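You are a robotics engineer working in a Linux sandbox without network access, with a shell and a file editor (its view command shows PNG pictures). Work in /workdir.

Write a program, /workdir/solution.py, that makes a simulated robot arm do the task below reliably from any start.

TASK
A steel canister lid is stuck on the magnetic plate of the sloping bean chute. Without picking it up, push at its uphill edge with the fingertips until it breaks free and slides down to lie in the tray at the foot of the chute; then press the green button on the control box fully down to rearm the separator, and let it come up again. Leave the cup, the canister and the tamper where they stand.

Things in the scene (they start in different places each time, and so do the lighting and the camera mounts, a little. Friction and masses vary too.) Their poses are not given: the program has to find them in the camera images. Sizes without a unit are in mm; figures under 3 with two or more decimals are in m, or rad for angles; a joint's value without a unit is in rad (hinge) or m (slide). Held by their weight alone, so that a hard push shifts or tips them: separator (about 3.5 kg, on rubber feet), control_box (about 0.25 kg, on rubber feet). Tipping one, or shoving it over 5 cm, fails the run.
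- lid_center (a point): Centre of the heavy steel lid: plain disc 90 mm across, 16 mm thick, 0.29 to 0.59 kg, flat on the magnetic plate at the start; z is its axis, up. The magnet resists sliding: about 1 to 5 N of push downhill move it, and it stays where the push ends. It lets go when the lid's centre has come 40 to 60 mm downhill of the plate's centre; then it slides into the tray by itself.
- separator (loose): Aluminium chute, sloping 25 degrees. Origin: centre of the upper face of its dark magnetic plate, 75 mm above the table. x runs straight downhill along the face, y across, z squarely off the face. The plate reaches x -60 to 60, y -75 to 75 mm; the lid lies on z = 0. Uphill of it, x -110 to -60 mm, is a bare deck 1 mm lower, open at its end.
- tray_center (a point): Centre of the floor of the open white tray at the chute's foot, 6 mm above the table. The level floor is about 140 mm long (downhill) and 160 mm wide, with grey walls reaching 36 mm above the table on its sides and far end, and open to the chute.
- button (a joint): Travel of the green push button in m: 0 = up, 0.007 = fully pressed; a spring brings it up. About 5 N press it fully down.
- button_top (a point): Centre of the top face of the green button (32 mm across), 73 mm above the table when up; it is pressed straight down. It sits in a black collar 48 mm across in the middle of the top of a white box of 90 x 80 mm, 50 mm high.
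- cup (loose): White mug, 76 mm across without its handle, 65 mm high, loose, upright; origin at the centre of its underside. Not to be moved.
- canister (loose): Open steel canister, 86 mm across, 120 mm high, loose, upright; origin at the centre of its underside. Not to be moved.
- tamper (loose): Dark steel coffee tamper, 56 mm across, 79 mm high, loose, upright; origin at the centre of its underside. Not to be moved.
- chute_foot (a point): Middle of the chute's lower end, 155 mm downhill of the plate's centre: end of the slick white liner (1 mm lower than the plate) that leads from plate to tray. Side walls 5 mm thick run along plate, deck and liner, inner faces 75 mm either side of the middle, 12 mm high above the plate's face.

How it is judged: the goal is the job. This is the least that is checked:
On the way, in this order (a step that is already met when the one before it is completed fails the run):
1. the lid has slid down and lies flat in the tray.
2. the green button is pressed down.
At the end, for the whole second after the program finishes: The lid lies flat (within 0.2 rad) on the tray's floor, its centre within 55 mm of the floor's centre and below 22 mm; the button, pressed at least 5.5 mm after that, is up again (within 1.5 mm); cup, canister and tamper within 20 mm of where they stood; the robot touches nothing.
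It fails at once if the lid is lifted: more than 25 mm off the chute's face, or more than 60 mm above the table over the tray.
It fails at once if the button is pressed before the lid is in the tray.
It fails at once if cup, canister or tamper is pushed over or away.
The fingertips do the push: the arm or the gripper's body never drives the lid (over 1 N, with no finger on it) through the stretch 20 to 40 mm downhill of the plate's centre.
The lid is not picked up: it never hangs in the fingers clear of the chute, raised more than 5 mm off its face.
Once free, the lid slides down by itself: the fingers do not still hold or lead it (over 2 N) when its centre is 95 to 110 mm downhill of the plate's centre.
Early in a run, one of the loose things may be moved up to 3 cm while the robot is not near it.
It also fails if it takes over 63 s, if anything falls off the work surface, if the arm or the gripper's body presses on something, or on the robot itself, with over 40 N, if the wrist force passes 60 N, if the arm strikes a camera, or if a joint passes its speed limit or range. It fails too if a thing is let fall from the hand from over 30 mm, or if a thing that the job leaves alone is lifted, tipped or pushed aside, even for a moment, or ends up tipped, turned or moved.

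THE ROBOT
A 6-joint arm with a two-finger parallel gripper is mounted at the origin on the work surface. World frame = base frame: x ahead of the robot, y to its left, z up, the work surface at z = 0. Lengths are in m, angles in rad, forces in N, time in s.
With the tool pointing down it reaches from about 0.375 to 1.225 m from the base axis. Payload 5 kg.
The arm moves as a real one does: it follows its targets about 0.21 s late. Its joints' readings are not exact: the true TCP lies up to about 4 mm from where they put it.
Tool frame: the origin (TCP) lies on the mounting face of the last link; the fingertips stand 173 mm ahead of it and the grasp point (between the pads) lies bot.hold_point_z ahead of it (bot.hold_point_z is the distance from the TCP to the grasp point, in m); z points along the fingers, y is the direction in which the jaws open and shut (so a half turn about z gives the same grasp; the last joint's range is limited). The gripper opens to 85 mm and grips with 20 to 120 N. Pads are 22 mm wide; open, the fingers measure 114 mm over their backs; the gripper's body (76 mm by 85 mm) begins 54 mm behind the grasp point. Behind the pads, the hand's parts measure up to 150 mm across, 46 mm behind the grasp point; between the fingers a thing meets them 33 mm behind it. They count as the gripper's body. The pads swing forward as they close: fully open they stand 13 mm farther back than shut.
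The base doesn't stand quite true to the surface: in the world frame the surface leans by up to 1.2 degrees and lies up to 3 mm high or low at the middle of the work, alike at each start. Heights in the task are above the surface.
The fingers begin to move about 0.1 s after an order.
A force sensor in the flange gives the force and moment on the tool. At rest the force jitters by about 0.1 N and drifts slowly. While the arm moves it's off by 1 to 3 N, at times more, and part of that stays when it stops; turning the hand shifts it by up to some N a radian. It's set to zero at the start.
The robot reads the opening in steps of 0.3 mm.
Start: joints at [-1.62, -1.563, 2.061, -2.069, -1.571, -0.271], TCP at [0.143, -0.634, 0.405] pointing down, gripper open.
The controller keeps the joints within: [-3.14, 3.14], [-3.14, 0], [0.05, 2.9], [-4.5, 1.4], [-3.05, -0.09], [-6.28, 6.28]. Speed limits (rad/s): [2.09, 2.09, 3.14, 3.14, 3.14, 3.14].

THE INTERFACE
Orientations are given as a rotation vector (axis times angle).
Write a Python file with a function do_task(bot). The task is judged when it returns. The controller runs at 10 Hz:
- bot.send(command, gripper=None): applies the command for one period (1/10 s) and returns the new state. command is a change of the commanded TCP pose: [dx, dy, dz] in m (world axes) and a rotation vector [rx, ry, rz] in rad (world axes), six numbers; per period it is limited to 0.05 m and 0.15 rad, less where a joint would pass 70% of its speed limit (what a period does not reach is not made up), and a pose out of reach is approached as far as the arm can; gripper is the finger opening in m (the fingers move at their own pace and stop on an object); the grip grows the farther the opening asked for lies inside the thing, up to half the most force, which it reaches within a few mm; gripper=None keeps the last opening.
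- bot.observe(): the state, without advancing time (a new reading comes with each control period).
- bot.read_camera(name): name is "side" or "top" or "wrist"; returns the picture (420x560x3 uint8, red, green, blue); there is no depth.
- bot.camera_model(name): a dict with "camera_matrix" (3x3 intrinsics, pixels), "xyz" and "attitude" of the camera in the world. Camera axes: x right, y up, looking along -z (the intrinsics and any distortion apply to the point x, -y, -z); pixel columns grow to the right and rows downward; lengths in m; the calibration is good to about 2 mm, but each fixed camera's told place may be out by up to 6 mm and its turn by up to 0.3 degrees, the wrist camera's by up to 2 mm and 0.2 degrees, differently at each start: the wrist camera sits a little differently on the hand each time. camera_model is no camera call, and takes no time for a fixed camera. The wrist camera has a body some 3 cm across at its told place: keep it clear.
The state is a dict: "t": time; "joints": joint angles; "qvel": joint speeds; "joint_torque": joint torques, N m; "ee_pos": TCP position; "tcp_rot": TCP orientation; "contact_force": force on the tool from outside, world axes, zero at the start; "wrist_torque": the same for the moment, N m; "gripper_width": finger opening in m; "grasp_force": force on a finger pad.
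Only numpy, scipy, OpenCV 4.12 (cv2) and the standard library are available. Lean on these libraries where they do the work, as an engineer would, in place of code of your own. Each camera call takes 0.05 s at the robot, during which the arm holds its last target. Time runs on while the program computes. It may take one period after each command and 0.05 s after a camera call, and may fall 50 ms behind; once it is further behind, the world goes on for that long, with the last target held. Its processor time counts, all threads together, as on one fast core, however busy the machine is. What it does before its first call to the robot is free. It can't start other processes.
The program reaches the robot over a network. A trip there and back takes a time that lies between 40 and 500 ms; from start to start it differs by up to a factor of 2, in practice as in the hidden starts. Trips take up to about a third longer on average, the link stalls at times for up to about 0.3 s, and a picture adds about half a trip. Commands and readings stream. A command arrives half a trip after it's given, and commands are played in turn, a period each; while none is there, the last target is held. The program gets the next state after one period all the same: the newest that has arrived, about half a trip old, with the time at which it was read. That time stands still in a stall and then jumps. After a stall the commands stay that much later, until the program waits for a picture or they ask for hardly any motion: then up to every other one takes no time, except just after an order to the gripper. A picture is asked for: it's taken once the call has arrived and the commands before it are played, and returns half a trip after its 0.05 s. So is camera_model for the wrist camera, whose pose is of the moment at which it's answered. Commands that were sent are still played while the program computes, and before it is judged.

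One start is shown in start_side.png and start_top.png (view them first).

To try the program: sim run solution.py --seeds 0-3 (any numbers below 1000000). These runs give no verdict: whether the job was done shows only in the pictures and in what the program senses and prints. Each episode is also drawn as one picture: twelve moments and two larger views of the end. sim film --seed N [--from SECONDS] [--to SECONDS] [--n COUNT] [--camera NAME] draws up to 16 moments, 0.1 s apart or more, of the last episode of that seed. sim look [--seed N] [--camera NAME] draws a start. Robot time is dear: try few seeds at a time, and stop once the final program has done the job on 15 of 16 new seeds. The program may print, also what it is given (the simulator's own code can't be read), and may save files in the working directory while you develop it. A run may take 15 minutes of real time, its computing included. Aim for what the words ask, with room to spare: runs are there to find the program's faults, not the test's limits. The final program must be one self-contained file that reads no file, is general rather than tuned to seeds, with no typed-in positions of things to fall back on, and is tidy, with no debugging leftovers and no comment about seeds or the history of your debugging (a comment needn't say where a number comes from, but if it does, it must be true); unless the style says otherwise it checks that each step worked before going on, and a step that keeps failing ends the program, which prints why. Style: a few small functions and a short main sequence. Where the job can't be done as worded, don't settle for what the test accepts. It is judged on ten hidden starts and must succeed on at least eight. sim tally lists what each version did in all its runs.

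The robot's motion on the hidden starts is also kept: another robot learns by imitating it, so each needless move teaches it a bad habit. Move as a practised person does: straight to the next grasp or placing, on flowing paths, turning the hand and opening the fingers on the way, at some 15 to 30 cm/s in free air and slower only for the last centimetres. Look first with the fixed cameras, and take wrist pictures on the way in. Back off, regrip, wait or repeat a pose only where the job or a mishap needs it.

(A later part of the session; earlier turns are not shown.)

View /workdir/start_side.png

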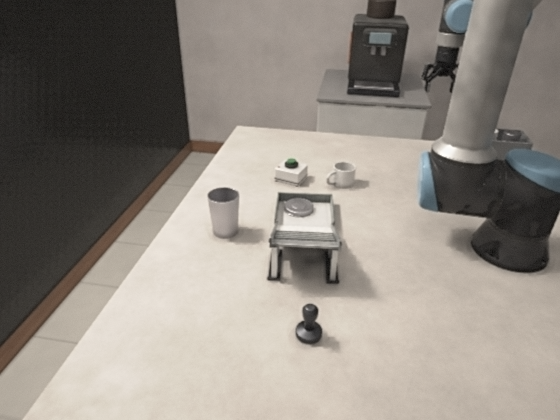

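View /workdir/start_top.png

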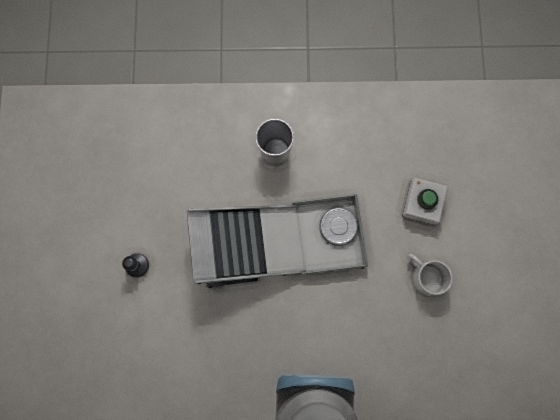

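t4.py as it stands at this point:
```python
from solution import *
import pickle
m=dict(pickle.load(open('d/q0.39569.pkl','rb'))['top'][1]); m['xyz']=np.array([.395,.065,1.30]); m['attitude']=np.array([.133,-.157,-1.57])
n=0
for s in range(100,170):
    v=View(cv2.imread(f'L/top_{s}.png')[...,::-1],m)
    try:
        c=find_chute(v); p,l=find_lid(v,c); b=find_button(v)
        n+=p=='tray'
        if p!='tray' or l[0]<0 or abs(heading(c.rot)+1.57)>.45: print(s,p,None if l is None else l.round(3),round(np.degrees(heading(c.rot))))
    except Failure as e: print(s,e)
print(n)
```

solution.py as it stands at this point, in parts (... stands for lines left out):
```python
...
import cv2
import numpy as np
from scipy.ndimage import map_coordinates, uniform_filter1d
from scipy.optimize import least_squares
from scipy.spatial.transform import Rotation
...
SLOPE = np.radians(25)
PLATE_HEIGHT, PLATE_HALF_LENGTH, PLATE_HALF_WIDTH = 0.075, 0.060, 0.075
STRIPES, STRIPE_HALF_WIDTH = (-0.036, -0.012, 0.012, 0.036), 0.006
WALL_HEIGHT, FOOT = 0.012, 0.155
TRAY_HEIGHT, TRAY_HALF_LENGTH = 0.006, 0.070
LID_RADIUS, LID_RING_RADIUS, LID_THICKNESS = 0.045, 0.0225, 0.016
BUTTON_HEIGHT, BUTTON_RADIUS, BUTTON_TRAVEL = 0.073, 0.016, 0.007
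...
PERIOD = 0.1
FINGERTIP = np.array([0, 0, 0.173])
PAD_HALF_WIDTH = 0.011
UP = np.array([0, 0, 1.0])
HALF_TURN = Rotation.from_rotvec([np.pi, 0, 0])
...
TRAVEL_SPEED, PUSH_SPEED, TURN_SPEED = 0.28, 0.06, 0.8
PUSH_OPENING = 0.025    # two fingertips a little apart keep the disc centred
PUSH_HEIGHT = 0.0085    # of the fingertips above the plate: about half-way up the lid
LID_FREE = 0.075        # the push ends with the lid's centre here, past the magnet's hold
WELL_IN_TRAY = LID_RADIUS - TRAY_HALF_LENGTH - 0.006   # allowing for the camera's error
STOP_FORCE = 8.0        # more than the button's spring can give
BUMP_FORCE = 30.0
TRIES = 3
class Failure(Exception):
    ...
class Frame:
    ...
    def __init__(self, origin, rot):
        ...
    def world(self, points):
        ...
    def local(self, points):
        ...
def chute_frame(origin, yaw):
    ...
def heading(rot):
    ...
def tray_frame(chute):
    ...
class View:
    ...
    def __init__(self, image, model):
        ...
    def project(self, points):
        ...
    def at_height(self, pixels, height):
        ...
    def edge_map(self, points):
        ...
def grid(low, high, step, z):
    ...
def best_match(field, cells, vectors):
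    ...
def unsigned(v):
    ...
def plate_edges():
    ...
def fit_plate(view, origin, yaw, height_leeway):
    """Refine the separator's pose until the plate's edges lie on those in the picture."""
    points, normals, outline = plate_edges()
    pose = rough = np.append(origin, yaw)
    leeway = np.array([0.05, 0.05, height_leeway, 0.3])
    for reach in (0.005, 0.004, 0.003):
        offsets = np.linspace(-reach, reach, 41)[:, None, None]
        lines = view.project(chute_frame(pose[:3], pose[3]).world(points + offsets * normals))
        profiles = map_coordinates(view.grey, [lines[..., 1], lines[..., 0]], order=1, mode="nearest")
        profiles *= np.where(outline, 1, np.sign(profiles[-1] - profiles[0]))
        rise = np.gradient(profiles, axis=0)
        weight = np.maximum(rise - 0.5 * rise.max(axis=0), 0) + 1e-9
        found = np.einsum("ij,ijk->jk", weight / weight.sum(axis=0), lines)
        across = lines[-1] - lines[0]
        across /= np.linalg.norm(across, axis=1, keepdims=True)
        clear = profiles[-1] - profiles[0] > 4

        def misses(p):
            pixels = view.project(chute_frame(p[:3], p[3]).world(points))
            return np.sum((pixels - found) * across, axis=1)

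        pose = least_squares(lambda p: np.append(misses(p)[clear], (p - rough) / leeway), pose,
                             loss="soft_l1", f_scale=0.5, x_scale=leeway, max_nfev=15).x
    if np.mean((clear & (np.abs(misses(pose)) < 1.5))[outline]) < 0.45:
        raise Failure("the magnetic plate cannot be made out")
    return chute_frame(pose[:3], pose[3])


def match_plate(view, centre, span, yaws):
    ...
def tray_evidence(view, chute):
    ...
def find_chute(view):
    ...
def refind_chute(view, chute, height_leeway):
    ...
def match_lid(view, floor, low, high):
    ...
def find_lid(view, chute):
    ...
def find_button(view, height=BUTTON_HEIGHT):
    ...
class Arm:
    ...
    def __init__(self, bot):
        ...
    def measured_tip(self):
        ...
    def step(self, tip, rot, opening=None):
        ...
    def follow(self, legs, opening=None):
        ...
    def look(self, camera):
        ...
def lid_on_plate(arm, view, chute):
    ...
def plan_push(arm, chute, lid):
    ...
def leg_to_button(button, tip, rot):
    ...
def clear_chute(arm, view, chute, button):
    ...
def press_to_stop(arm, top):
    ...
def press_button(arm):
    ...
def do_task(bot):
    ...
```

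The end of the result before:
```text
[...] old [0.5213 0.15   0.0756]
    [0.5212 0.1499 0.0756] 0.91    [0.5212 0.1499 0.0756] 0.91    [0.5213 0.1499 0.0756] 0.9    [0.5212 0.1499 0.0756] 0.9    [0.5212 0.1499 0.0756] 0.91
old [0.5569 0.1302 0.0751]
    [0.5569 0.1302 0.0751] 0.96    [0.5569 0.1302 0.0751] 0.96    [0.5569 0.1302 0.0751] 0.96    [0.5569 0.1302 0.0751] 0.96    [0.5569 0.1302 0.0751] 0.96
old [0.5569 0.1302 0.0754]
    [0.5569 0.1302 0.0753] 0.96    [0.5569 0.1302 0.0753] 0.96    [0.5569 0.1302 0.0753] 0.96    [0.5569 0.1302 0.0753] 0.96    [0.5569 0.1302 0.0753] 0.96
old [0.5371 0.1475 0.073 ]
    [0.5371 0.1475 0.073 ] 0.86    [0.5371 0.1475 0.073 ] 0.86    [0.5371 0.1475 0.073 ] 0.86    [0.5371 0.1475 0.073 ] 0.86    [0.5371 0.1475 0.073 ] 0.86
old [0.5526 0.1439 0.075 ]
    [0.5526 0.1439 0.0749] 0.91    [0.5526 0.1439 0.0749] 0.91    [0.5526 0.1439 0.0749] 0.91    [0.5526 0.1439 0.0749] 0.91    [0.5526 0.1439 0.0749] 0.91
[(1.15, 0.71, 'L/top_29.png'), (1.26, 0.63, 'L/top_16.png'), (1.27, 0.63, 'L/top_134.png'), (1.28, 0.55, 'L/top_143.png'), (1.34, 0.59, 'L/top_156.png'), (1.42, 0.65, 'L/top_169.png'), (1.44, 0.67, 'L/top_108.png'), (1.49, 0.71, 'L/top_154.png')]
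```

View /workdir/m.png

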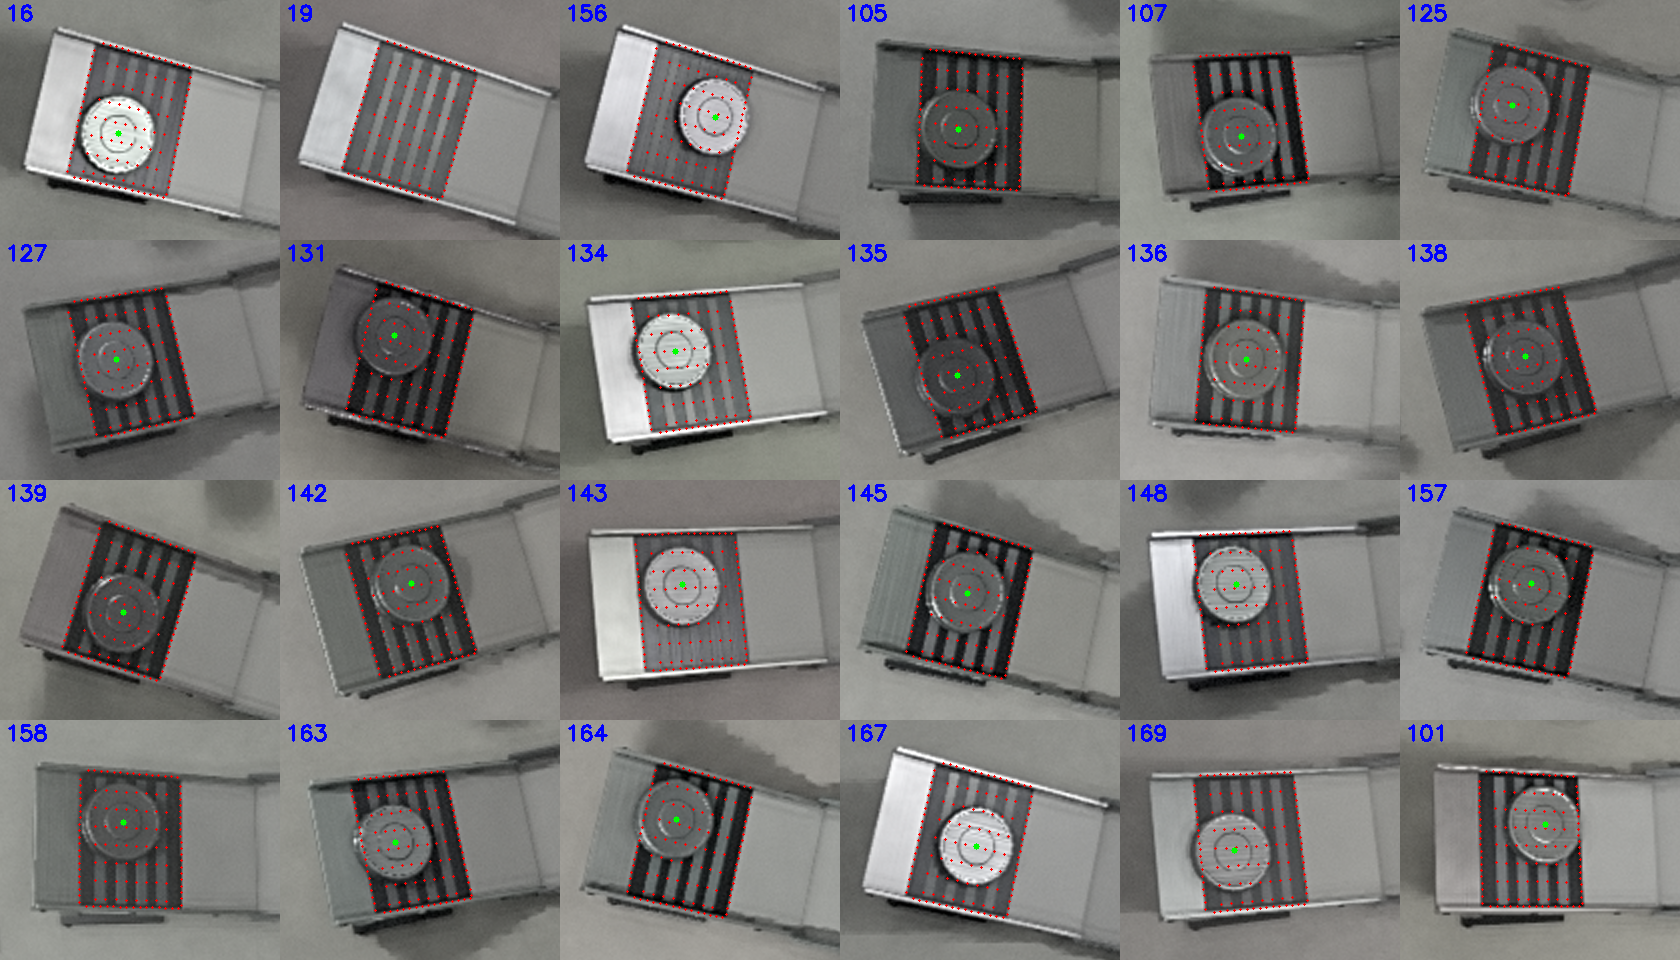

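```bash
cd /workdir; sed -i 's/\[outline\]) < 0.45/[outline]) < 0.55/' solution.py; cat solution.py; for s in 105 107 125 143; do sim run solution.py --seeds $s; done
```

```text
"""Push the lid off the separator's magnet into the tray, then press the green button.

If the lid reaches the tray without being touched there is nothing to push: the program
says so and does only the rest of the job. Units are m, rad, N and s.
"""
import cv2
import numpy as np
from scipy.ndimage import map_coordinates, uniform_filter1d
from scipy.optimize import least_squares
from scipy.spatial.transform import Rotation

# The things.
SLOPE = np.radians(25)
PLATE_HEIGHT, PLATE_HALF_LENGTH, PLATE_HALF_WIDTH = 0.075, 0.060, 0.075
STRIPES, STRIPE_HALF_WIDTH = (-0.036, -0.012, 0.012, 0.036), 0.006
WALL_HEIGHT, FOOT = 0.012, 0.155
TRAY_HEIGHT, TRAY_HALF_LENGTH = 0.006, 0.070
LID_RADIUS, LID_RING_RADIUS, LID_THICKNESS = 0.045, 0.0225, 0.016
BUTTON_HEIGHT, BUTTON_RADIUS, BUTTON_TRAVEL = 0.073, 0.016, 0.007

# The robot.
PERIOD = 0.1
FINGERTIP = np.array([0, 0, 0.173])
PAD_HALF_WIDTH = 0.011
UP = np.array([0, 0, 1.0])
HALF_TURN = Rotation.from_rotvec([np.pi, 0, 0])

# The moves.
TRAVEL_SPEED, PUSH_SPEED, TURN_SPEED = 0.28, 0.06, 0.8
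PUSH_OPENING = 0.025    # two fingertips a little apart keep the disc centred
PUSH_HEIGHT = 0.0085    # of the fingertips above the plate: about half-way up the lid
LID_FREE = 0.075        # the push ends with the lid's centre here, past the magnet's hold
WELL_IN_TRAY = LID_RADIUS - TRAY_HALF_LENGTH - 0.006   # allowing for the camera's error
STOP_FORCE = 8.0        # more than the button's spring can give
BUMP_FORCE = 30.0
TRIES = 3


class Failure(Exception):
    """A step did not work; the message says why."""


class Frame:
    """A pose in the world."""

    def __init__(self, origin, rot):
        self.origin, self.rot = np.asarray(origin, float), rot

    def world(self, points):
        return self.origin + np.asarray(points) @ self.rot.as_matrix().T

    def local(self, points):
        return (np.asarray(points) - self.origin) @ self.rot.as_matrix()


def chute_frame(origin, yaw):
    return Frame(origin, Rotation.from_euler("ZY", [yaw, SLOPE]))


def heading(rot):
    """Yaw of a frame's x axis."""
    x, y, _ = rot.apply([1, 0, 0])
    return np.arctan2(y, x)


def tray_frame(chute):
    """Centre of the tray's floor, x pointing away from the chute."""
    base = Frame(chute.origin, chute.rot * Rotation.from_euler("Y", -SLOPE))
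    centre = [FOOT * np.cos(SLOPE) + TRAY_HALF_LENGTH, 0, TRAY_HEIGHT - PLATE_HEIGHT]
    return Frame(base.world(centre), base.rot)


# ---------------------------------------------------------------- seeing

class View:
    """A picture with the pose of the camera that took it."""

    def __init__(self, image, model):
        self.image = image.astype(np.float32)
        self.grey = cv2.cvtColor(self.image, cv2.COLOR_RGB2GRAY)
        self.matrix = model["camera_matrix"]
        self.camera = Frame(model["xyz"], Rotation.from_rotvec(model["attitude"]) * HALF_TURN)

    def project(self, points):
        rays = self.camera.local(points) @ self.matrix.T
        return rays[..., :2] / rays[..., 2:]

    def at_height(self, pixels, height):
        """World points at the given height that appear at these pixels."""
        rays = np.insert(pixels, 2, 1, axis=-1) @ np.linalg.inv(self.matrix).T
        rays = self.camera.rot.apply(rays)
        return self.camera.origin + rays * (height - self.camera.origin[2]) / rays[..., 2:]

    def edge_map(self, points):
        """Brightness gradient over a grid of world points; clear edges have length 1."""
        patch = cv2.remap(self.grey, self.project(points).astype(np.float32), None,
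                          cv2.INTER_LINEAR, borderMode=cv2.BORDER_REPLICATE)
        gradient = np.dstack(np.gradient(cv2.GaussianBlur(np.log(patch + 10), (0, 0), 0.7)))
        return gradient / np.hypot(np.linalg.norm(gradient, axis=2, keepdims=True), 0.025)


def grid(low, high, step, z):
    x, y = np.mgrid[low[0]:high[0]:step, low[1]:high[1]:step]
    return np.dstack([x, y, np.full_like(x, z)])


def best_match(field, cells, vectors):
    """Slide vectors set at the given cell offsets over a vector field: (score, best cell)."""
    cells = np.rint(cells).astype(int)
    reach = np.abs(cells).max()
    kernel = np.zeros((2 * reach + 1, 2 * reach + 1, field.shape[2]), np.float32)
    np.add.at(kernel, tuple((cells + reach).T), vectors / len(vectors))
    _, score, _, (col, row) = cv2.minMaxLoc(cv2.matchTemplate(field, kernel, cv2.TM_CCORR))
    return score, (row + reach, col + reach)


def unsigned(v):
    """Doubles a vector's angle, so that dark-to-light and light-to-dark edges count alike."""
    return np.stack([v[..., 0] ** 2 - v[..., 1] ** 2, 2 * v[..., 0] * v[..., 1]], axis=-1)


def plate_edges():
    """Points on the plate's edges, their normals, and which of them are on its outline.

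    The outline is darker inside. The stripes can be lighter or, in glare, darker than the plate.
    """
    outline, stripes = [], []
    for side in (-1, 1):
        outline += [[side * PLATE_HALF_LENGTH, y, 0, side, 0, 0] for y in np.linspace(-0.07, 0.07, 40)]
        outline += [[x, side * PLATE_HALF_WIDTH, WALL_HEIGHT, 0, side, 0]
                    for x in np.linspace(-0.055, 0.055, 30)]
        stripes += [[x + side * STRIPE_HALF_WIDTH, y, 0, side, 0, 0]
                    for x in STRIPES for y in np.linspace(-0.066, 0.066, 14)]
    rows = np.array(outline + stripes)
    return rows[:, :3], rows[:, 3:], np.arange(len(rows)) < len(outline)


def fit_plate(view, origin, yaw, height_leeway):
    """Refine the separator's pose until the plate's edges lie on those in the picture."""
    points, normals, outline = plate_edges()
    pose = rough = np.append(origin, yaw)
    leeway = np.array([0.05, 0.05, height_leeway, 0.3])
    for reach in (0.005, 0.004, 0.003):
        offsets = np.linspace(-reach, reach, 41)[:, None, None]
        lines = view.project(chute_frame(pose[:3], pose[3]).world(points + offsets * normals))
        profiles = map_coordinates(view.grey, [lines[..., 1], lines[..., 0]], order=1, mode="nearest")
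        profiles *= np.where(outline, 1, np.sign(profiles[-1] - profiles[0]))
        rise = np.gradient(profiles, axis=0)
        weight = np.maximum(rise - 0.5 * rise.max(axis=0), 0) + 1e-9
        found = np.einsum("ij,ijk->jk", weight / weight.sum(axis=0), lines)
        across = lines[-1] - lines[0]
        across /= np.linalg.norm(across, axis=1, keepdims=True)
        clear = profiles[-1] - profiles[0] > 4

        def misses(p):
            pixels = view.project(chute_frame(p[:3], p[3]).world(points))
            return np.sum((pixels - found) * across, axis=1)

        pose = least_squares(lambda p: np.append(misses(p)[clear], (p - rough) / leeway), pose,
                             loss="soft_l1", f_scale=0.5, x_scale=leeway, max_nfev=15).x
    if np.mean((clear & (np.abs(misses(pose)) < 1.5))[outline]) < 0.55:
        raise Failure("the magnetic plate cannot be made out")
    return chute_frame(pose[:3], pose[3])


def match_plate(view, centre, span, yaws):
    """Rough place and yaw of the striped plate within `span` of `centre`."""
    step = 0.003
    ground = grid(centre[:2] - span, centre[:2] + span, step, centre[2])
    edges = view.edge_map(ground)
    field = np.dstack([edges, unsigned(edges)])
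    points, normals, outline = plate_edges()
    matches = []
    for yaw in yaws:
        pose = chute_frame(centre, yaw)
        seen = view.at_height(view.project(pose.world(points)), centre[2])
        across = pose.rot.apply(normals)[:, :2]
        expected = np.hstack([across * outline[:, None], 0.5 * unsigned(across)])
        score, cell = best_match(field, (seen - centre)[:, :2] / step, expected)
        matches.append((score, ground[cell], yaw))
    return max(matches, key=lambda match: match[0])[1:]


def tray_evidence(view, chute):
    """How clearly the tray's side walls show where this pose of the chute puts them."""
    area = grid((-TRAY_HALF_LENGTH, -0.1), (TRAY_HALF_LENGTH, 0.1), 0.002, 0.02)
    lines = np.abs(view.edge_map(tray_frame(chute).world(area))[..., 1].mean(axis=0))
    return lines[:20].max() + lines[-20:].max()


def find_chute(view):
    """Pose of the separator, searched for over the table in front of the robot."""
    origin, yaw = match_plate(view, np.array([0.6, 0, PLATE_HEIGHT]), np.array([0.33, 0.45]),
                              np.radians(np.arange(-180, 0, 4)))
    # The plate looks the same from both ends; the tray tells which way is downhill.
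    yaw = max(yaw, yaw + np.pi, key=lambda end: tray_evidence(view, chute_frame(origin, end)))
    return refind_chute(view, chute_frame(origin, yaw), height_leeway=1e-4)


def refind_chute(view, chute, height_leeway):
    """Pose of the separator near where it was last seen; it may have been moved since."""
    yaws = heading(chute.rot) + np.radians(np.arange(-12, 13, 2))
    return fit_plate(view, *match_plate(view, chute.origin, 0.15, yaws), height_leeway)


def match_lid(view, floor, low, high):
    """Best fit of the lid's rim and ring with its centre between low and high on a floor."""
    step, margin = 0.001, LID_RADIUS + 0.001
    area = grid(np.subtract(low, margin), np.add(high, margin), step, LID_THICKNESS)
    edges = view.edge_map(floor.world(area))
    angles = np.radians(np.arange(0, 360, 4))
    spokes = np.column_stack([np.cos(angles), np.sin(angles)])
    radii = (LID_RADIUS, LID_RADIUS - 0.002, LID_RING_RADIUS + 0.001, LID_RING_RADIUS - 0.001)
    score, cell = best_match(unsigned(edges), np.vstack([spokes * r / step for r in radii]),
                             np.tile(unsigned(spokes), (len(radii), 1)))
    return score, area[cell][:2]


def find_lid(view, chute):
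    """Where the lid is: ("chute" or "tray", its x and y there), or (None, None) if not seen."""
    on_chute = match_lid(view, chute, (-0.05, -0.035), (FOOT, 0.035))
    in_tray = match_lid(view, tray_frame(chute), (-0.07, -0.04), (0.035, 0.04))
    place, (score, centre) = max(("chute", on_chute), ("tray", in_tray), key=lambda p: p[1][0])
    return (place, centre) if score > 0.33 else (None, None)


def find_button(view, height=BUTTON_HEIGHT):
    """Centre of the green button's top if it is at this height."""
    red, green, blue = cv2.split(view.image)
    greenness = green - (red + blue) / 2
    mask = greenness > max(0.5 * cv2.blur(greenness, (5, 5)).max(), 10)
    outlines, _ = cv2.findContours(mask.astype(np.uint8), cv2.RETR_EXTERNAL, cv2.CHAIN_APPROX_NONE)
    for outline in sorted(outlines, key=cv2.contourArea, reverse=True):
        rim = view.at_height(outline[:, 0], height)
        moments = cv2.moments(rim[:, :2].astype(np.float32))
        area = moments["m00"]
        if 0.4 < area / (np.pi * BUTTON_RADIUS ** 2) < 1.7:
            return np.array([moments["m10"] / area, moments["m01"] / area, height])
    raise Failure("the green button cannot be seen")


# ---------------------------------------------------------------- moving

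class Arm:
    """Steers the point between the fingertips, keeping track of the commanded pose."""

    def __init__(self, bot):
        self.bot, self.state = bot, bot.observe()
        self.rot = Rotation.from_rotvec(self.state["tcp_rot"])
        self.tip = self.measured_tip()

    def measured_tip(self):
        return self.state["ee_pos"] + Rotation.from_rotvec(self.state["tcp_rot"]).apply(FINGERTIP)

    def step(self, tip, rot, opening=None):
        shift = tip - rot.apply(FINGERTIP) - (self.tip - self.rot.apply(FINGERTIP))
        self.state = self.bot.send([*shift, *(rot * self.rot.inv()).as_rotvec()], opening)
        self.tip, self.rot = tip, rot

    def follow(self, legs, opening=None):
        """Run through legs of (tip, orientation, speed) in one flow, corners rounded.

        The fingers go to `opening` during the last leg. Returns the forces felt on the way.
        """
        first = self.rot
        poses, times, forces = [np.append(self.tip, np.zeros(3))], [0.0], []
        for tip, rot, speed in legs:
            poses.append(np.append(tip, (rot * first.inv()).as_rotvec()))
            travel, turn = np.linalg.norm((poses[-1] - poses[-2]).reshape(2, 3), axis=1)
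            times.append(times[-1] + max(travel / speed, turn / TURN_SPEED, 1e-3))
        ticks = np.arange(-PERIOD, times[-1] + 3 * PERIOD, PERIOD)
        path = np.column_stack([np.interp(ticks, times, column) for column in np.transpose(poses)])
        for tick, pose in zip(ticks, uniform_filter1d(path, 5, axis=0, mode="nearest")):
            self.step(pose[:3], Rotation.from_rotvec(pose[3:]) * first,
                      opening if tick > times[-2] + 2 * PERIOD else None)
            forces.append(self.state["contact_force"])
            if np.linalg.norm(forces[-1]) > BUMP_FORCE:
                for _ in range(5):
                    self.step(self.tip - self.rot.apply([0, 0, 0.012]), self.rot)
                raise Failure("the hand ran into something")
        return np.array(forces)

    def look(self, camera):
        """Take a picture; for the wrist camera, let the arm catch up with its target first."""
        for _ in range(15):
            if camera != "wrist" or np.linalg.norm(self.measured_tip() - self.tip) < 0.002:
                break
            self.step(self.tip, self.rot)
        view = View(self.bot.read_camera(camera), self.bot.camera_model(camera))
        self.state = self.bot.observe()
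        return view


# ---------------------------------------------------------------- the job

def lid_on_plate(arm, view, chute):
    """The lid's place on the plate, or None if it lies in the tray. Waits while it slides."""
    place, centre = find_lid(view, chute)
    for _ in range(12):
        if place == "tray" and centre[0] > WELL_IN_TRAY:
            return None
        last_place, last_centre = place, centre
        place, centre = find_lid(arm.look("top"), chute)
        if (place == last_place == "chute" and centre[0] < LID_FREE
                and np.linalg.norm(centre - last_centre) < 0.002):
            return centre
    raise Failure("the lid is neither at rest on the plate nor wholly in the tray")


def plan_push(arm, chute, lid):
    """Go over the lid for a close look. Returns the legs of the push: none if the lid has left."""
    above = chute.world([-0.03, lid[1], 0.12])
    arm.follow([(above, chute.rot * HALF_TURN, TRAVEL_SPEED)], PUSH_OPENING)
    view = arm.look("wrist")
    chute = refind_chute(view, chute, height_leeway=0.01)
    place, lid = find_lid(view, chute)
    if place != "chute" or lid[0] > LID_FREE:
        return []
    behind = PAD_HALF_WIDTH + np.sqrt(LID_RADIUS ** 2 - (PUSH_OPENING / 2) ** 2)
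    start, end = lid[0] - behind - 0.015, LID_FREE - behind
    course = [(start, 0.03, 0.18), (start, PUSH_HEIGHT, 0.07),
              (end, PUSH_HEIGHT, PUSH_SPEED), (end + 0.02, 0.04, 0.12)]
    return [(chute.world([x, lid[1], z]), chute.rot * HALF_TURN, speed) for x, z, speed in course]


def leg_to_button(button, tip, rot):
    """The leg that ends just short of the button, hand upright and its camera ahead."""
    bearing = np.arctan2(button[1] - tip[1], button[0] - tip[0])
    askew = (heading(rot) - bearing + np.pi) % (2 * np.pi) - np.pi
    hand = Rotation.from_euler("Z", bearing + np.clip(askew, -1, 1)) * HALF_TURN
    return button + hand.apply([-0.035, 0, -0.08]), hand, TRAVEL_SPEED


def clear_chute(arm, view, chute, button):
    """Get the lid into the tray, ending with the hand over the button."""
    lid = lid_on_plate(arm, view, chute)
    pushed = False
    for _ in range(TRIES):
        push = [] if lid is None else plan_push(arm, chute, lid)
        pushed = pushed or bool(push)
        tip, rot = push[-1][:2] if push else (arm.tip, arm.rot)
        arm.follow(push + [leg_to_button(button, tip, rot)], opening=0.0)
        view = arm.look("top")
        chute = refind_chute(view, chute, height_leeway=1e-4)
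        lid = lid_on_plate(arm, view, chute)
        if lid is None:
            print("The lid was pushed off the plate and lies in the tray." if pushed else
                  "NO PUSH MADE: the lid was not held on the plate and lay in the tray untouched.")
            return
    raise Failure("the lid is still on the plate after pushing")


def press_to_stop(arm, top):
    """Press down at `top` until something firm is met.

    Returns the height at which the fingertips touched, or None if they did not feel the
    button's travel and then its stop.
    """
    forces = arm.follow([(top + 0.035 * UP, arm.rot, 0.18), (top + 0.014 * UP, arm.rot, 0.08)])
    unloaded, touch = np.median(forces[:, 2]), arm.tip[2]
    for _ in range(80):
        height, force = arm.measured_tip()[2], arm.state["contact_force"][2] - unloaded
        if force > STOP_FORCE:
            return touch if touch - height > 0.6 * BUTTON_TRAVEL else None
        if force < 1.0:
            touch = height
        if height < top[2] - 0.02:
            break
        # Readings come late, so the target never leads them by much more than the travel
        # that the spring's force shows to be left.
        lead = np.clip(0.0065 - 0.0013 * force, 0.001, 0.0065)
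        arm.step(arm.tip - np.clip(arm.tip[2] - height + lead, 0, 0.002) * UP, arm.rot)
    return None


def press_button(arm):
    """Press the button fully down, let go, and see that it is up again."""
    for _ in range(TRIES):
        before = arm.look("wrist")
        top = find_button(before)
        touch = press_to_stop(arm, top)
        arm.follow([(top + 0.06 * UP, arm.rot, 0.15)])
        if touch is not None:
            # Seen at a slant, a button that stayed down would seem to have moved aside.
            shift = find_button(arm.look("wrist"), touch) - find_button(before, touch)
            if np.linalg.norm(shift) > 0.002:
                raise Failure("the button is not seen back where it was before the press")
            print("The button was pressed to its stop and is up again.")
            return
    raise Failure("the button was not felt to go down to its stop")


def do_task(bot):
    arm = Arm(bot)
    try:
        view = arm.look("top")
        chute, button = find_chute(view), find_button(view)
        clear_chute(arm, view, chute, button)
        press_button(arm)
    except Failure as failure:
        print("Stopped:", failure)
seed 105: ran (11.72 s, 0.44 s of it while the program computed)
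  peaks (forces smoothed over 0.04 s; joint_speed as a share of its limit): {'wrist_N': 20.33, 'joint_speed': 0.24}
  printed:
    NO PUSH MADE: the lid was not held on the plate and lay in the tray untouched.
    The button was pressed to its stop and is up again.
seed 105 drawn, picture: /workdir/pics/film_17_105.png
1 run
seed 107: ran (17.18 s, 0.49 s of it while the program computed)
  peaks (forces smoothed over 0.04 s; joint_speed as a share of its limit): {'wrist_N': 16.24, 'joint_speed': 0.26}
  printed:
    The lid was pushed off the plate and lies in the tray.
    The button was pressed to its stop and is up again.
seed 107 drawn, picture: /workdir/pics/film_18_107.png
1 run
seed 125: ran (18.33 s, 0.49 s of it while the program computed)
  peaks (forces smoothed over 0.04 s; joint_speed as a share of its limit): {'wrist_N': 15.98, 'joint_speed': 0.25}
  printed:
    The lid was pushed off the plate and lies in the tray.
    The button was pressed to its stop and is up again.
seed 125 drawn, picture: /workdir/pics/film_19_125.png
1 run
seed 143: ran (17.5 s, 0.51 s of it while the program computed)
  peaks (forces smoothed over 0.04 s; joint_speed as a share of its limit): {'wrist_N': 17.79, 'joint_speed': 0.26}
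  printed:
    The lid was pushed off the plate and lies in the tray.
    The button was pressed to its stop and is up again.
seed 143 drawn, picture: /workdir/pics/film_20_143.png
1 run
```

```bash
cd /workdir; sim film --seed 105 --from 0 --to 3 --n 12 --camera top; sim film --seed 125 --from 6.4 --to 9.4 --n 16 --camera wrist
```

```text
picture: /workdir/pics/part_1_105.png
picture: /workdir/pics/part_2_125.png
```

View /workdir/pics/part_1_105.png

View /workdir/pics/part_2_125.png

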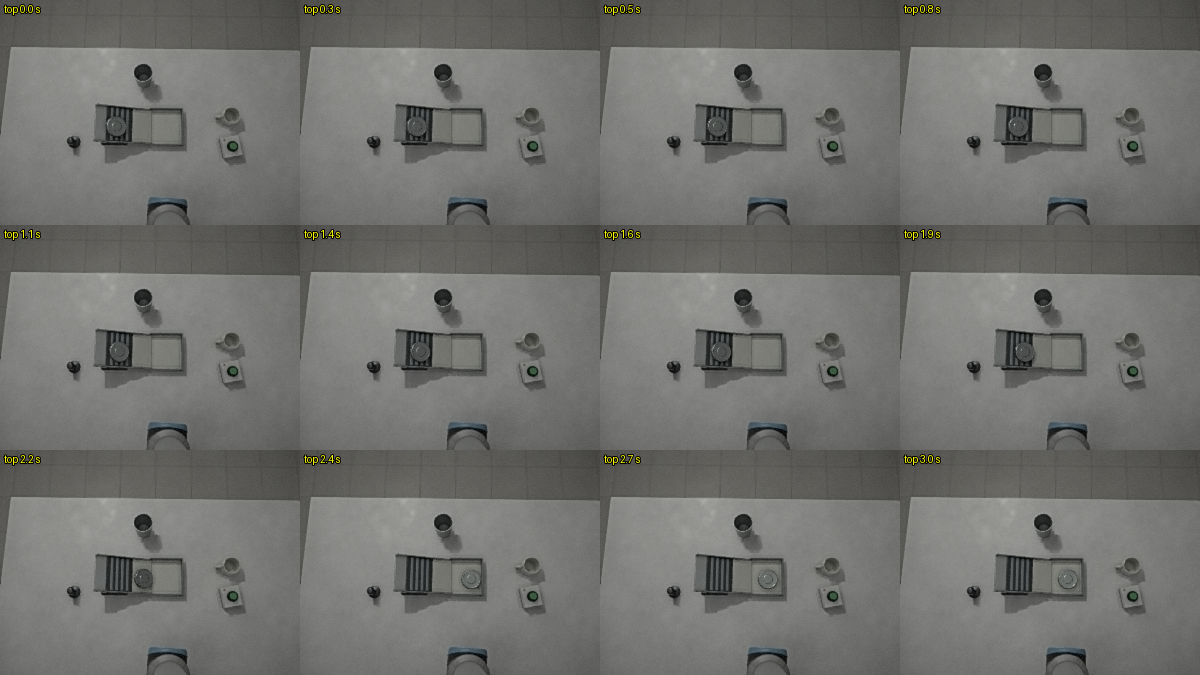

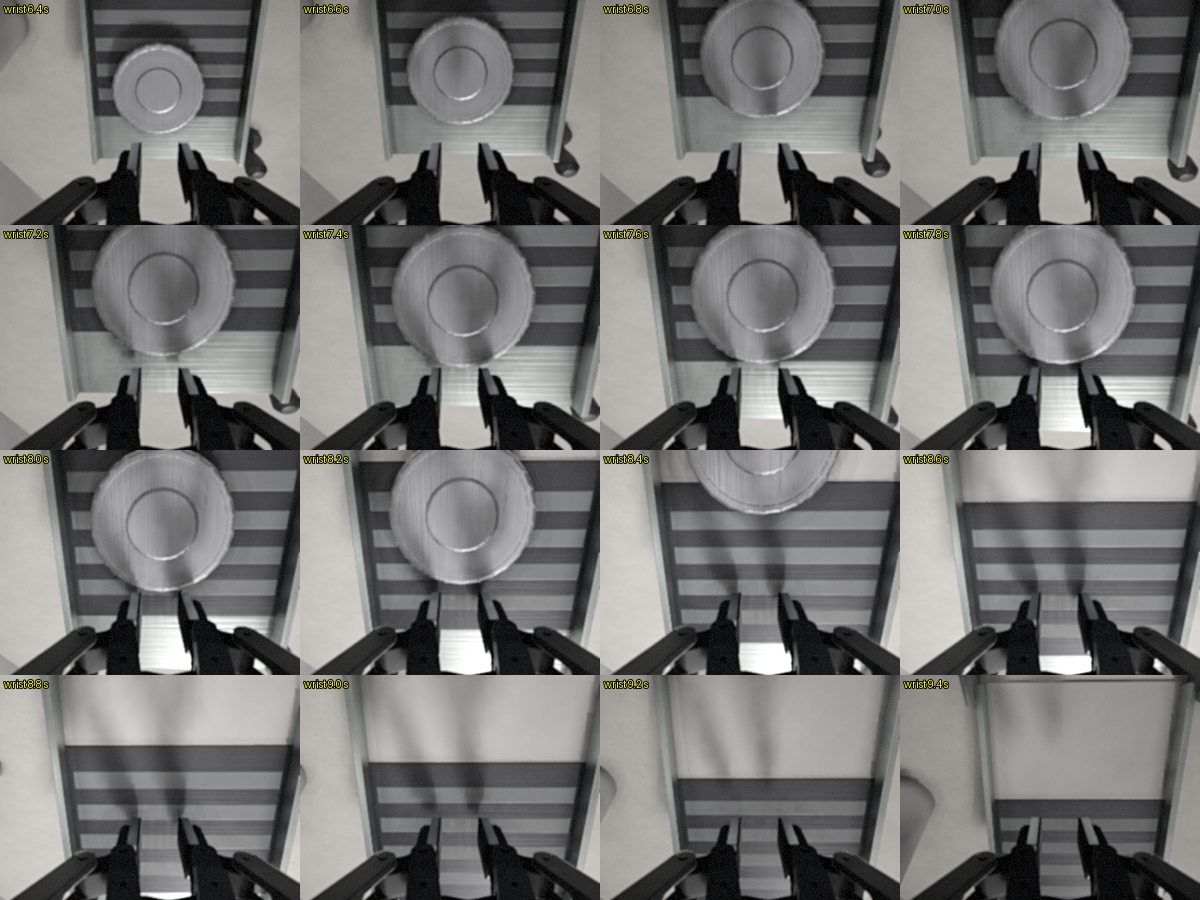

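```bash
cd /workdir; python3 - <<'E'
s=open('solution.py').read()
s=s.replace("for _ in range(12):","for _ in range(30):").replace("The lid was pushed off the plate and lies in the tray.","Push made; the lid lies in the tray.")
open('solution.py','w').write(s)
E
for s in 127 131 134 135 136 138 139 145 148 157 158 163 164 169; do sim run solution.py --seeds $s; done 2>&1 | grep -v -e '^1 run' -e 'printed:' | sed 's/(forces smoothed.*limit)//'
```

```text
seed 127: ran (16.62 s, 0.49 s of it while the program computed)
  peaks : {'wrist_N': 13.93, 'joint_speed': 0.26}
    Push made; the lid lies in the tray.
    The button was pressed to its stop and is up again.
seed 127 drawn, picture: /workdir/pics/film_21_127.png
seed 131: ran (17.71 s, 0.49 s of it while the program computed)
  peaks : {'wrist_N': 14.74, 'joint_speed': 0.26}
    Push made; the lid lies in the tray.
    The button was pressed to its stop and is up again.
seed 131 drawn, picture: /workdir/pics/film_22_131.png
seed 134: ran (17.43 s, 0.49 s of it while the program computed)
  peaks : {'wrist_N': 16.62, 'joint_speed': 0.25}
    Push made; the lid lies in the tray.
    The button was pressed to its stop and is up again.
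seed 134 drawn, picture: /workdir/pics/film_23_134.png
seed 135: ran (17.05 s, 0.48 s of it while the program computed)
  peaks : {'wrist_N': 18.98, 'joint_speed': 0.26}
    Push made; the lid lies in the tray.
    The button was pressed to its stop and is up again.
seed 135 drawn, picture: /workdir/pics/film_24_135.png
seed 136: ran (16.9 s, 0.49 s of it while the program computed)
  peaks : {'wrist_N': 21.05, 'joint_speed': 0.26}
    Push made; the lid lies in the tray.
    The button was pressed to its stop and is up again.
seed 136 drawn, picture: /workdir/pics/film_25_136.png
seed 138: ran (17.33 s, 0.48 s of it while the program computed)
  peaks : {'wrist_N': 16.29, 'joint_speed': 0.26}
    Push made; the lid lies in the tray.
    The button was pressed to its stop and is up again.
seed 138 drawn, picture: /workdir/pics/film_26_138.png
seed 139: ran (17.23 s, 0.51 s of it while the program computed)
  peaks : {'wrist_N': 18.81, 'joint_speed': 0.27}
    Push made; the lid lies in the tray.
    The button was pressed to its stop and is up again.
seed 139 drawn, picture: /workdir/pics/film_27_139.png
seed 145: ran (17.43 s, 0.48 s of it while the program computed)
  peaks : {'wrist_N': 16.04, 'joint_speed': 0.25}
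    Push made; the lid lies in the tray.
    The button was pressed to its stop and is up again.
seed 145 drawn, picture: /workdir/pics/film_28_145.png
seed 148: ran (17.97 s, 0.5 s of it while the program computed)
  peaks : {'wrist_N': 18.43, 'joint_speed': 0.25}
    Push made; the lid lies in the tray.
    The button was pressed to its stop and is up again.
seed 148 drawn, picture: /workdir/pics/film_29_148.png
seed 157: ran (11.52 s, 0.44 s of it while the program computed)
  peaks : {'wrist_N': 16.31, 'joint_speed': 0.23}
    NO PUSH MADE: the lid was not held on the plate and lay in the tray untouched.
    The button was pressed to its stop and is up again.
seed 157 drawn, picture: /workdir/pics/film_30_157.png
seed 158: ran (17.5 s, 0.51 s of it while the program computed)
  peaks : {'wrist_N': 21.18, 'joint_speed': 0.25}
    Push made; the lid lies in the tray.
    The button was pressed to its stop and is up again.
seed 158 drawn, picture: /workdir/pics/film_31_158.png
seed 163: ran (16.92 s, 0.49 s of it while the program computed)
  peaks : {'wrist_N': 16.73, 'joint_speed': 0.25}
    Push made; the lid lies in the tray.
    The button was pressed to its stop and is up again.
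seed 163 drawn, picture: /workdir/pics/film_32_163.png
seed 164: ran (17.12 s, 0.5 s of it while the program computed)
  peaks : {'wrist_N': 20.31, 'joint_speed': 0.26}
    Push made; the lid lies in the tray.
    The button was pressed to its stop and is up again.
seed 164 drawn, picture: /workdir/pics/film_33_164.png
seed 169: ran (17.3 s, 0.51 s of it while the program computed)
  peaks : {'wrist_N': 17.99, 'joint_speed': 0.27}
    Push made; the lid lies in the tray.
    The button was pressed to its stop and is up again.
seed 169 drawn, picture: /workdir/pics/film_34_169.png
```

```bash
cd /workdir; for s in $(seq 170 199); do p=$(sim look --seed $s --camera top | sed 's/picture: //'); cp $p L/top_$s.png; done; sed -i 's/range(100,170)/range(170,200)/' t4.py; python3 t4.py
for s in 110 156 167 102; do sim run solution.py --seeds $s; done 2>&1 | grep -v -e '^1 run' -e 'printed:' | sed 's/(forces smoothed.*limit)//'
```

```text
174 chute [0.017 0.   ] -92
176 chute [-0.012 -0.007] -79
178 chute [0.09  0.003] -81
179 chute [-0.015 -0.016] -104
180 chute [-0.029  0.001] -99
181 chute [-0.011  0.002] -88
182 chute [-0.015 -0.009] -97
189 chute [ 0.058 -0.018] -79
193 chute [0.056 0.001] -105
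194 chute [-0.022  0.017] -93
195 chute [-0.019 -0.013] -99
196 chute [ 0.098 -0.019] -74
197 chute [-0.025  0.014] -87
198 chute [-0.014  0.015] -87
16
seed 110: ran (10.42 s, 0.47 s of it while the program computed)
  peaks : {'wrist_N': 14.85, 'joint_speed': 0.24}
    NO PUSH MADE: the lid was not held on the plate and lay in the tray untouched.
    The button was pressed to its stop and is up again.
seed 110 drawn, picture: /workdir/pics/film_35_110.png
seed 156: ran (11.25 s, 0.41 s of it while the program computed)
  peaks : {'wrist_N': 15.96, 'joint_speed': 0.23}
    NO PUSH MADE: the lid was not held on the plate and lay in the tray untouched.
    The button was pressed to its stop and is up again.
seed 156 drawn, picture: /workdir/pics/film_36_156.png
seed 167: ran (10.63 s, 0.43 s of it while the program computed)
  peaks : {'wrist_N': 13.65, 'joint_speed': 0.23}
    NO PUSH MADE: the lid was not held on the plate and lay in the tray untouched.
    The button was pressed to its stop and is up again.
seed 167 drawn, picture: /workdir/pics/film_37_167.png
seed 102: ran (9.86 s, 0.46 s of it while the program computed)
  peaks : {'wrist_N': 14.57, 'joint_speed': 0.24}
    NO PUSH MADE: the lid was not held on the plate and lay in the tray untouched.
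    The button was pressed to its stop and is up again.
seed 102 drawn, picture: /workdir/pics/film_38_102.png
```

```bash
cd /workdir; for s in 179 180 194; do sim run solution.py --seeds $s; done 2>&1 | grep -v -e '^1 run' -e 'printed:' | sed 's/(forces smoothed.*limit)//'; sim tally
python3 - <<'E'
import cv2,glob,numpy as np
fs=[f for f in glob.glob('pics/film_*') if int(f.split('_')[1])>=21]; fs.sort(key=lambda f:int(f.split('_')[1]))
R=[]
for f in fs:
    a=cv2.imread(f); e=cv2.resize(a[675+90:675+390,600+100:1200-60],(330,225)); b=a[225:450,300:600][50:200,70:230]; b=cv2.resize(b,(240,225))
    t=np.hstack([b,e]); cv2.putText(t,f.split('_')[2][:-4],(5,25),0,.8,(0,0,255),2); R.append(t)
while len(R)%3: R.append(R[0]*0)
cv2.imwrite('m.png',np.vstack([np.hstack(R[i:i+3]) for i in range(0,len(R),3)]))
E
```

View /workdir/m.png

```text
seed 179: ran (17.55 s, 0.49 s of it while the program computed)
  peaks : {'wrist_N': 17.86, 'joint_speed': 0.27}
    Push made; the lid lies in the tray.
    The button was pressed to its stop and is up again.
seed 179 drawn, picture: /workdir/pics/film_39_179.png
seed 180: ran (17.22 s, 0.51 s of it while the program computed)
  peaks : {'wrist_N': 17.92, 'joint_speed': 0.26}
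    Push made; the lid lies in the tray.
    The button was pressed to its stop and is up again.
seed 180 drawn, picture: /workdir/pics/film_40_180.png
seed 194: ran (17.35 s, 0.48 s of it while the program computed)
  peaks : {'wrist_N': 15.56, 'joint_speed': 0.26}
    Push made; the lid lies in the tray.
    The button was pressed to its stop and is up again.
seed 194 drawn, picture: /workdir/pics/film_41_194.png
version 1, probe.py: 4 runs, on seeds 0-3; peak wrist force 0 N, highest fall 0 mm, largest shift of a thing to be left alone 0 mm
version 2, probe.py: 4 runs, on seeds 0,12,29,35; peak wrist force 2 N, highest fall 4 mm, largest shift of a thing to be left alone 0 mm
version 3, dev.py: 1 runs, on seeds 0; peak wrist force 45 N, highest fall 4 mm, largest shift of a thing to be left alone 0 mm
version 4, dev.py: 4 runs, on seeds 1,12,16,35; peak wrist force 20 N, highest fall 4 mm, largest shift of a thing to be left alone 0 mm
version 5, probe.py: 3 runs, on seeds 2-4; peak wrist force 30 N, highest fall 0 mm, largest shift of a thing to be left alone 0 mm
version 6, solution.py: 4 runs, on seeds 105,107,125,143; peak wrist force 20 N, highest fall 4 mm, largest shift of a thing to be left alone 0 mm
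version 7, solution.py as it stands: 21 runs, on seeds 102,110,127,131,134-136,138-139,145,148,156-158,163-164,167,169,179-180,194; peak wrist force 21 N, highest fall 4 mm, largest shift of a thing to be left alone 0 mm
```

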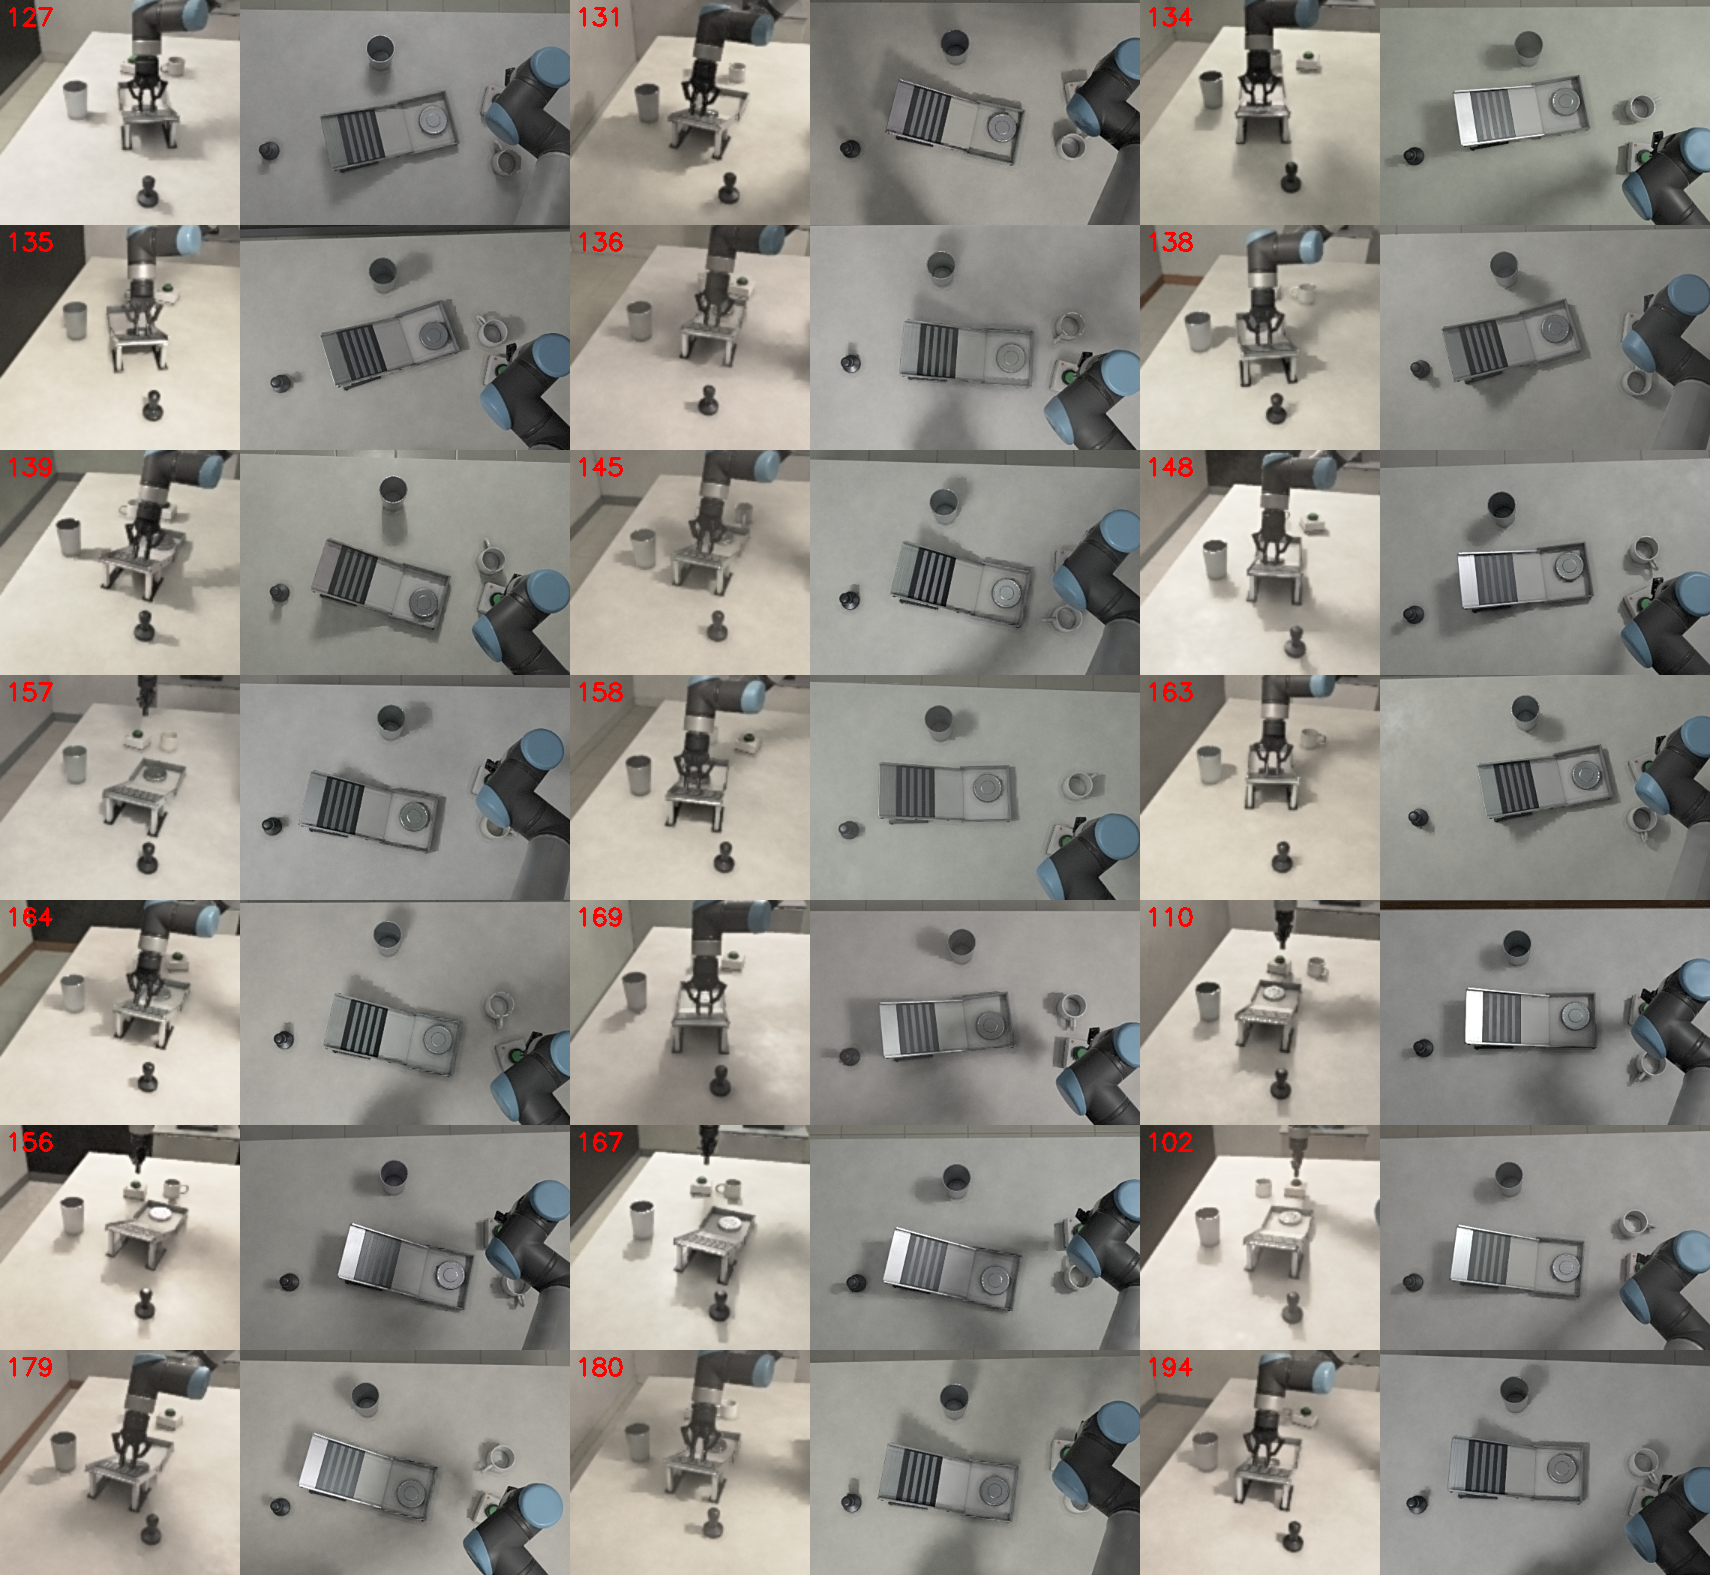

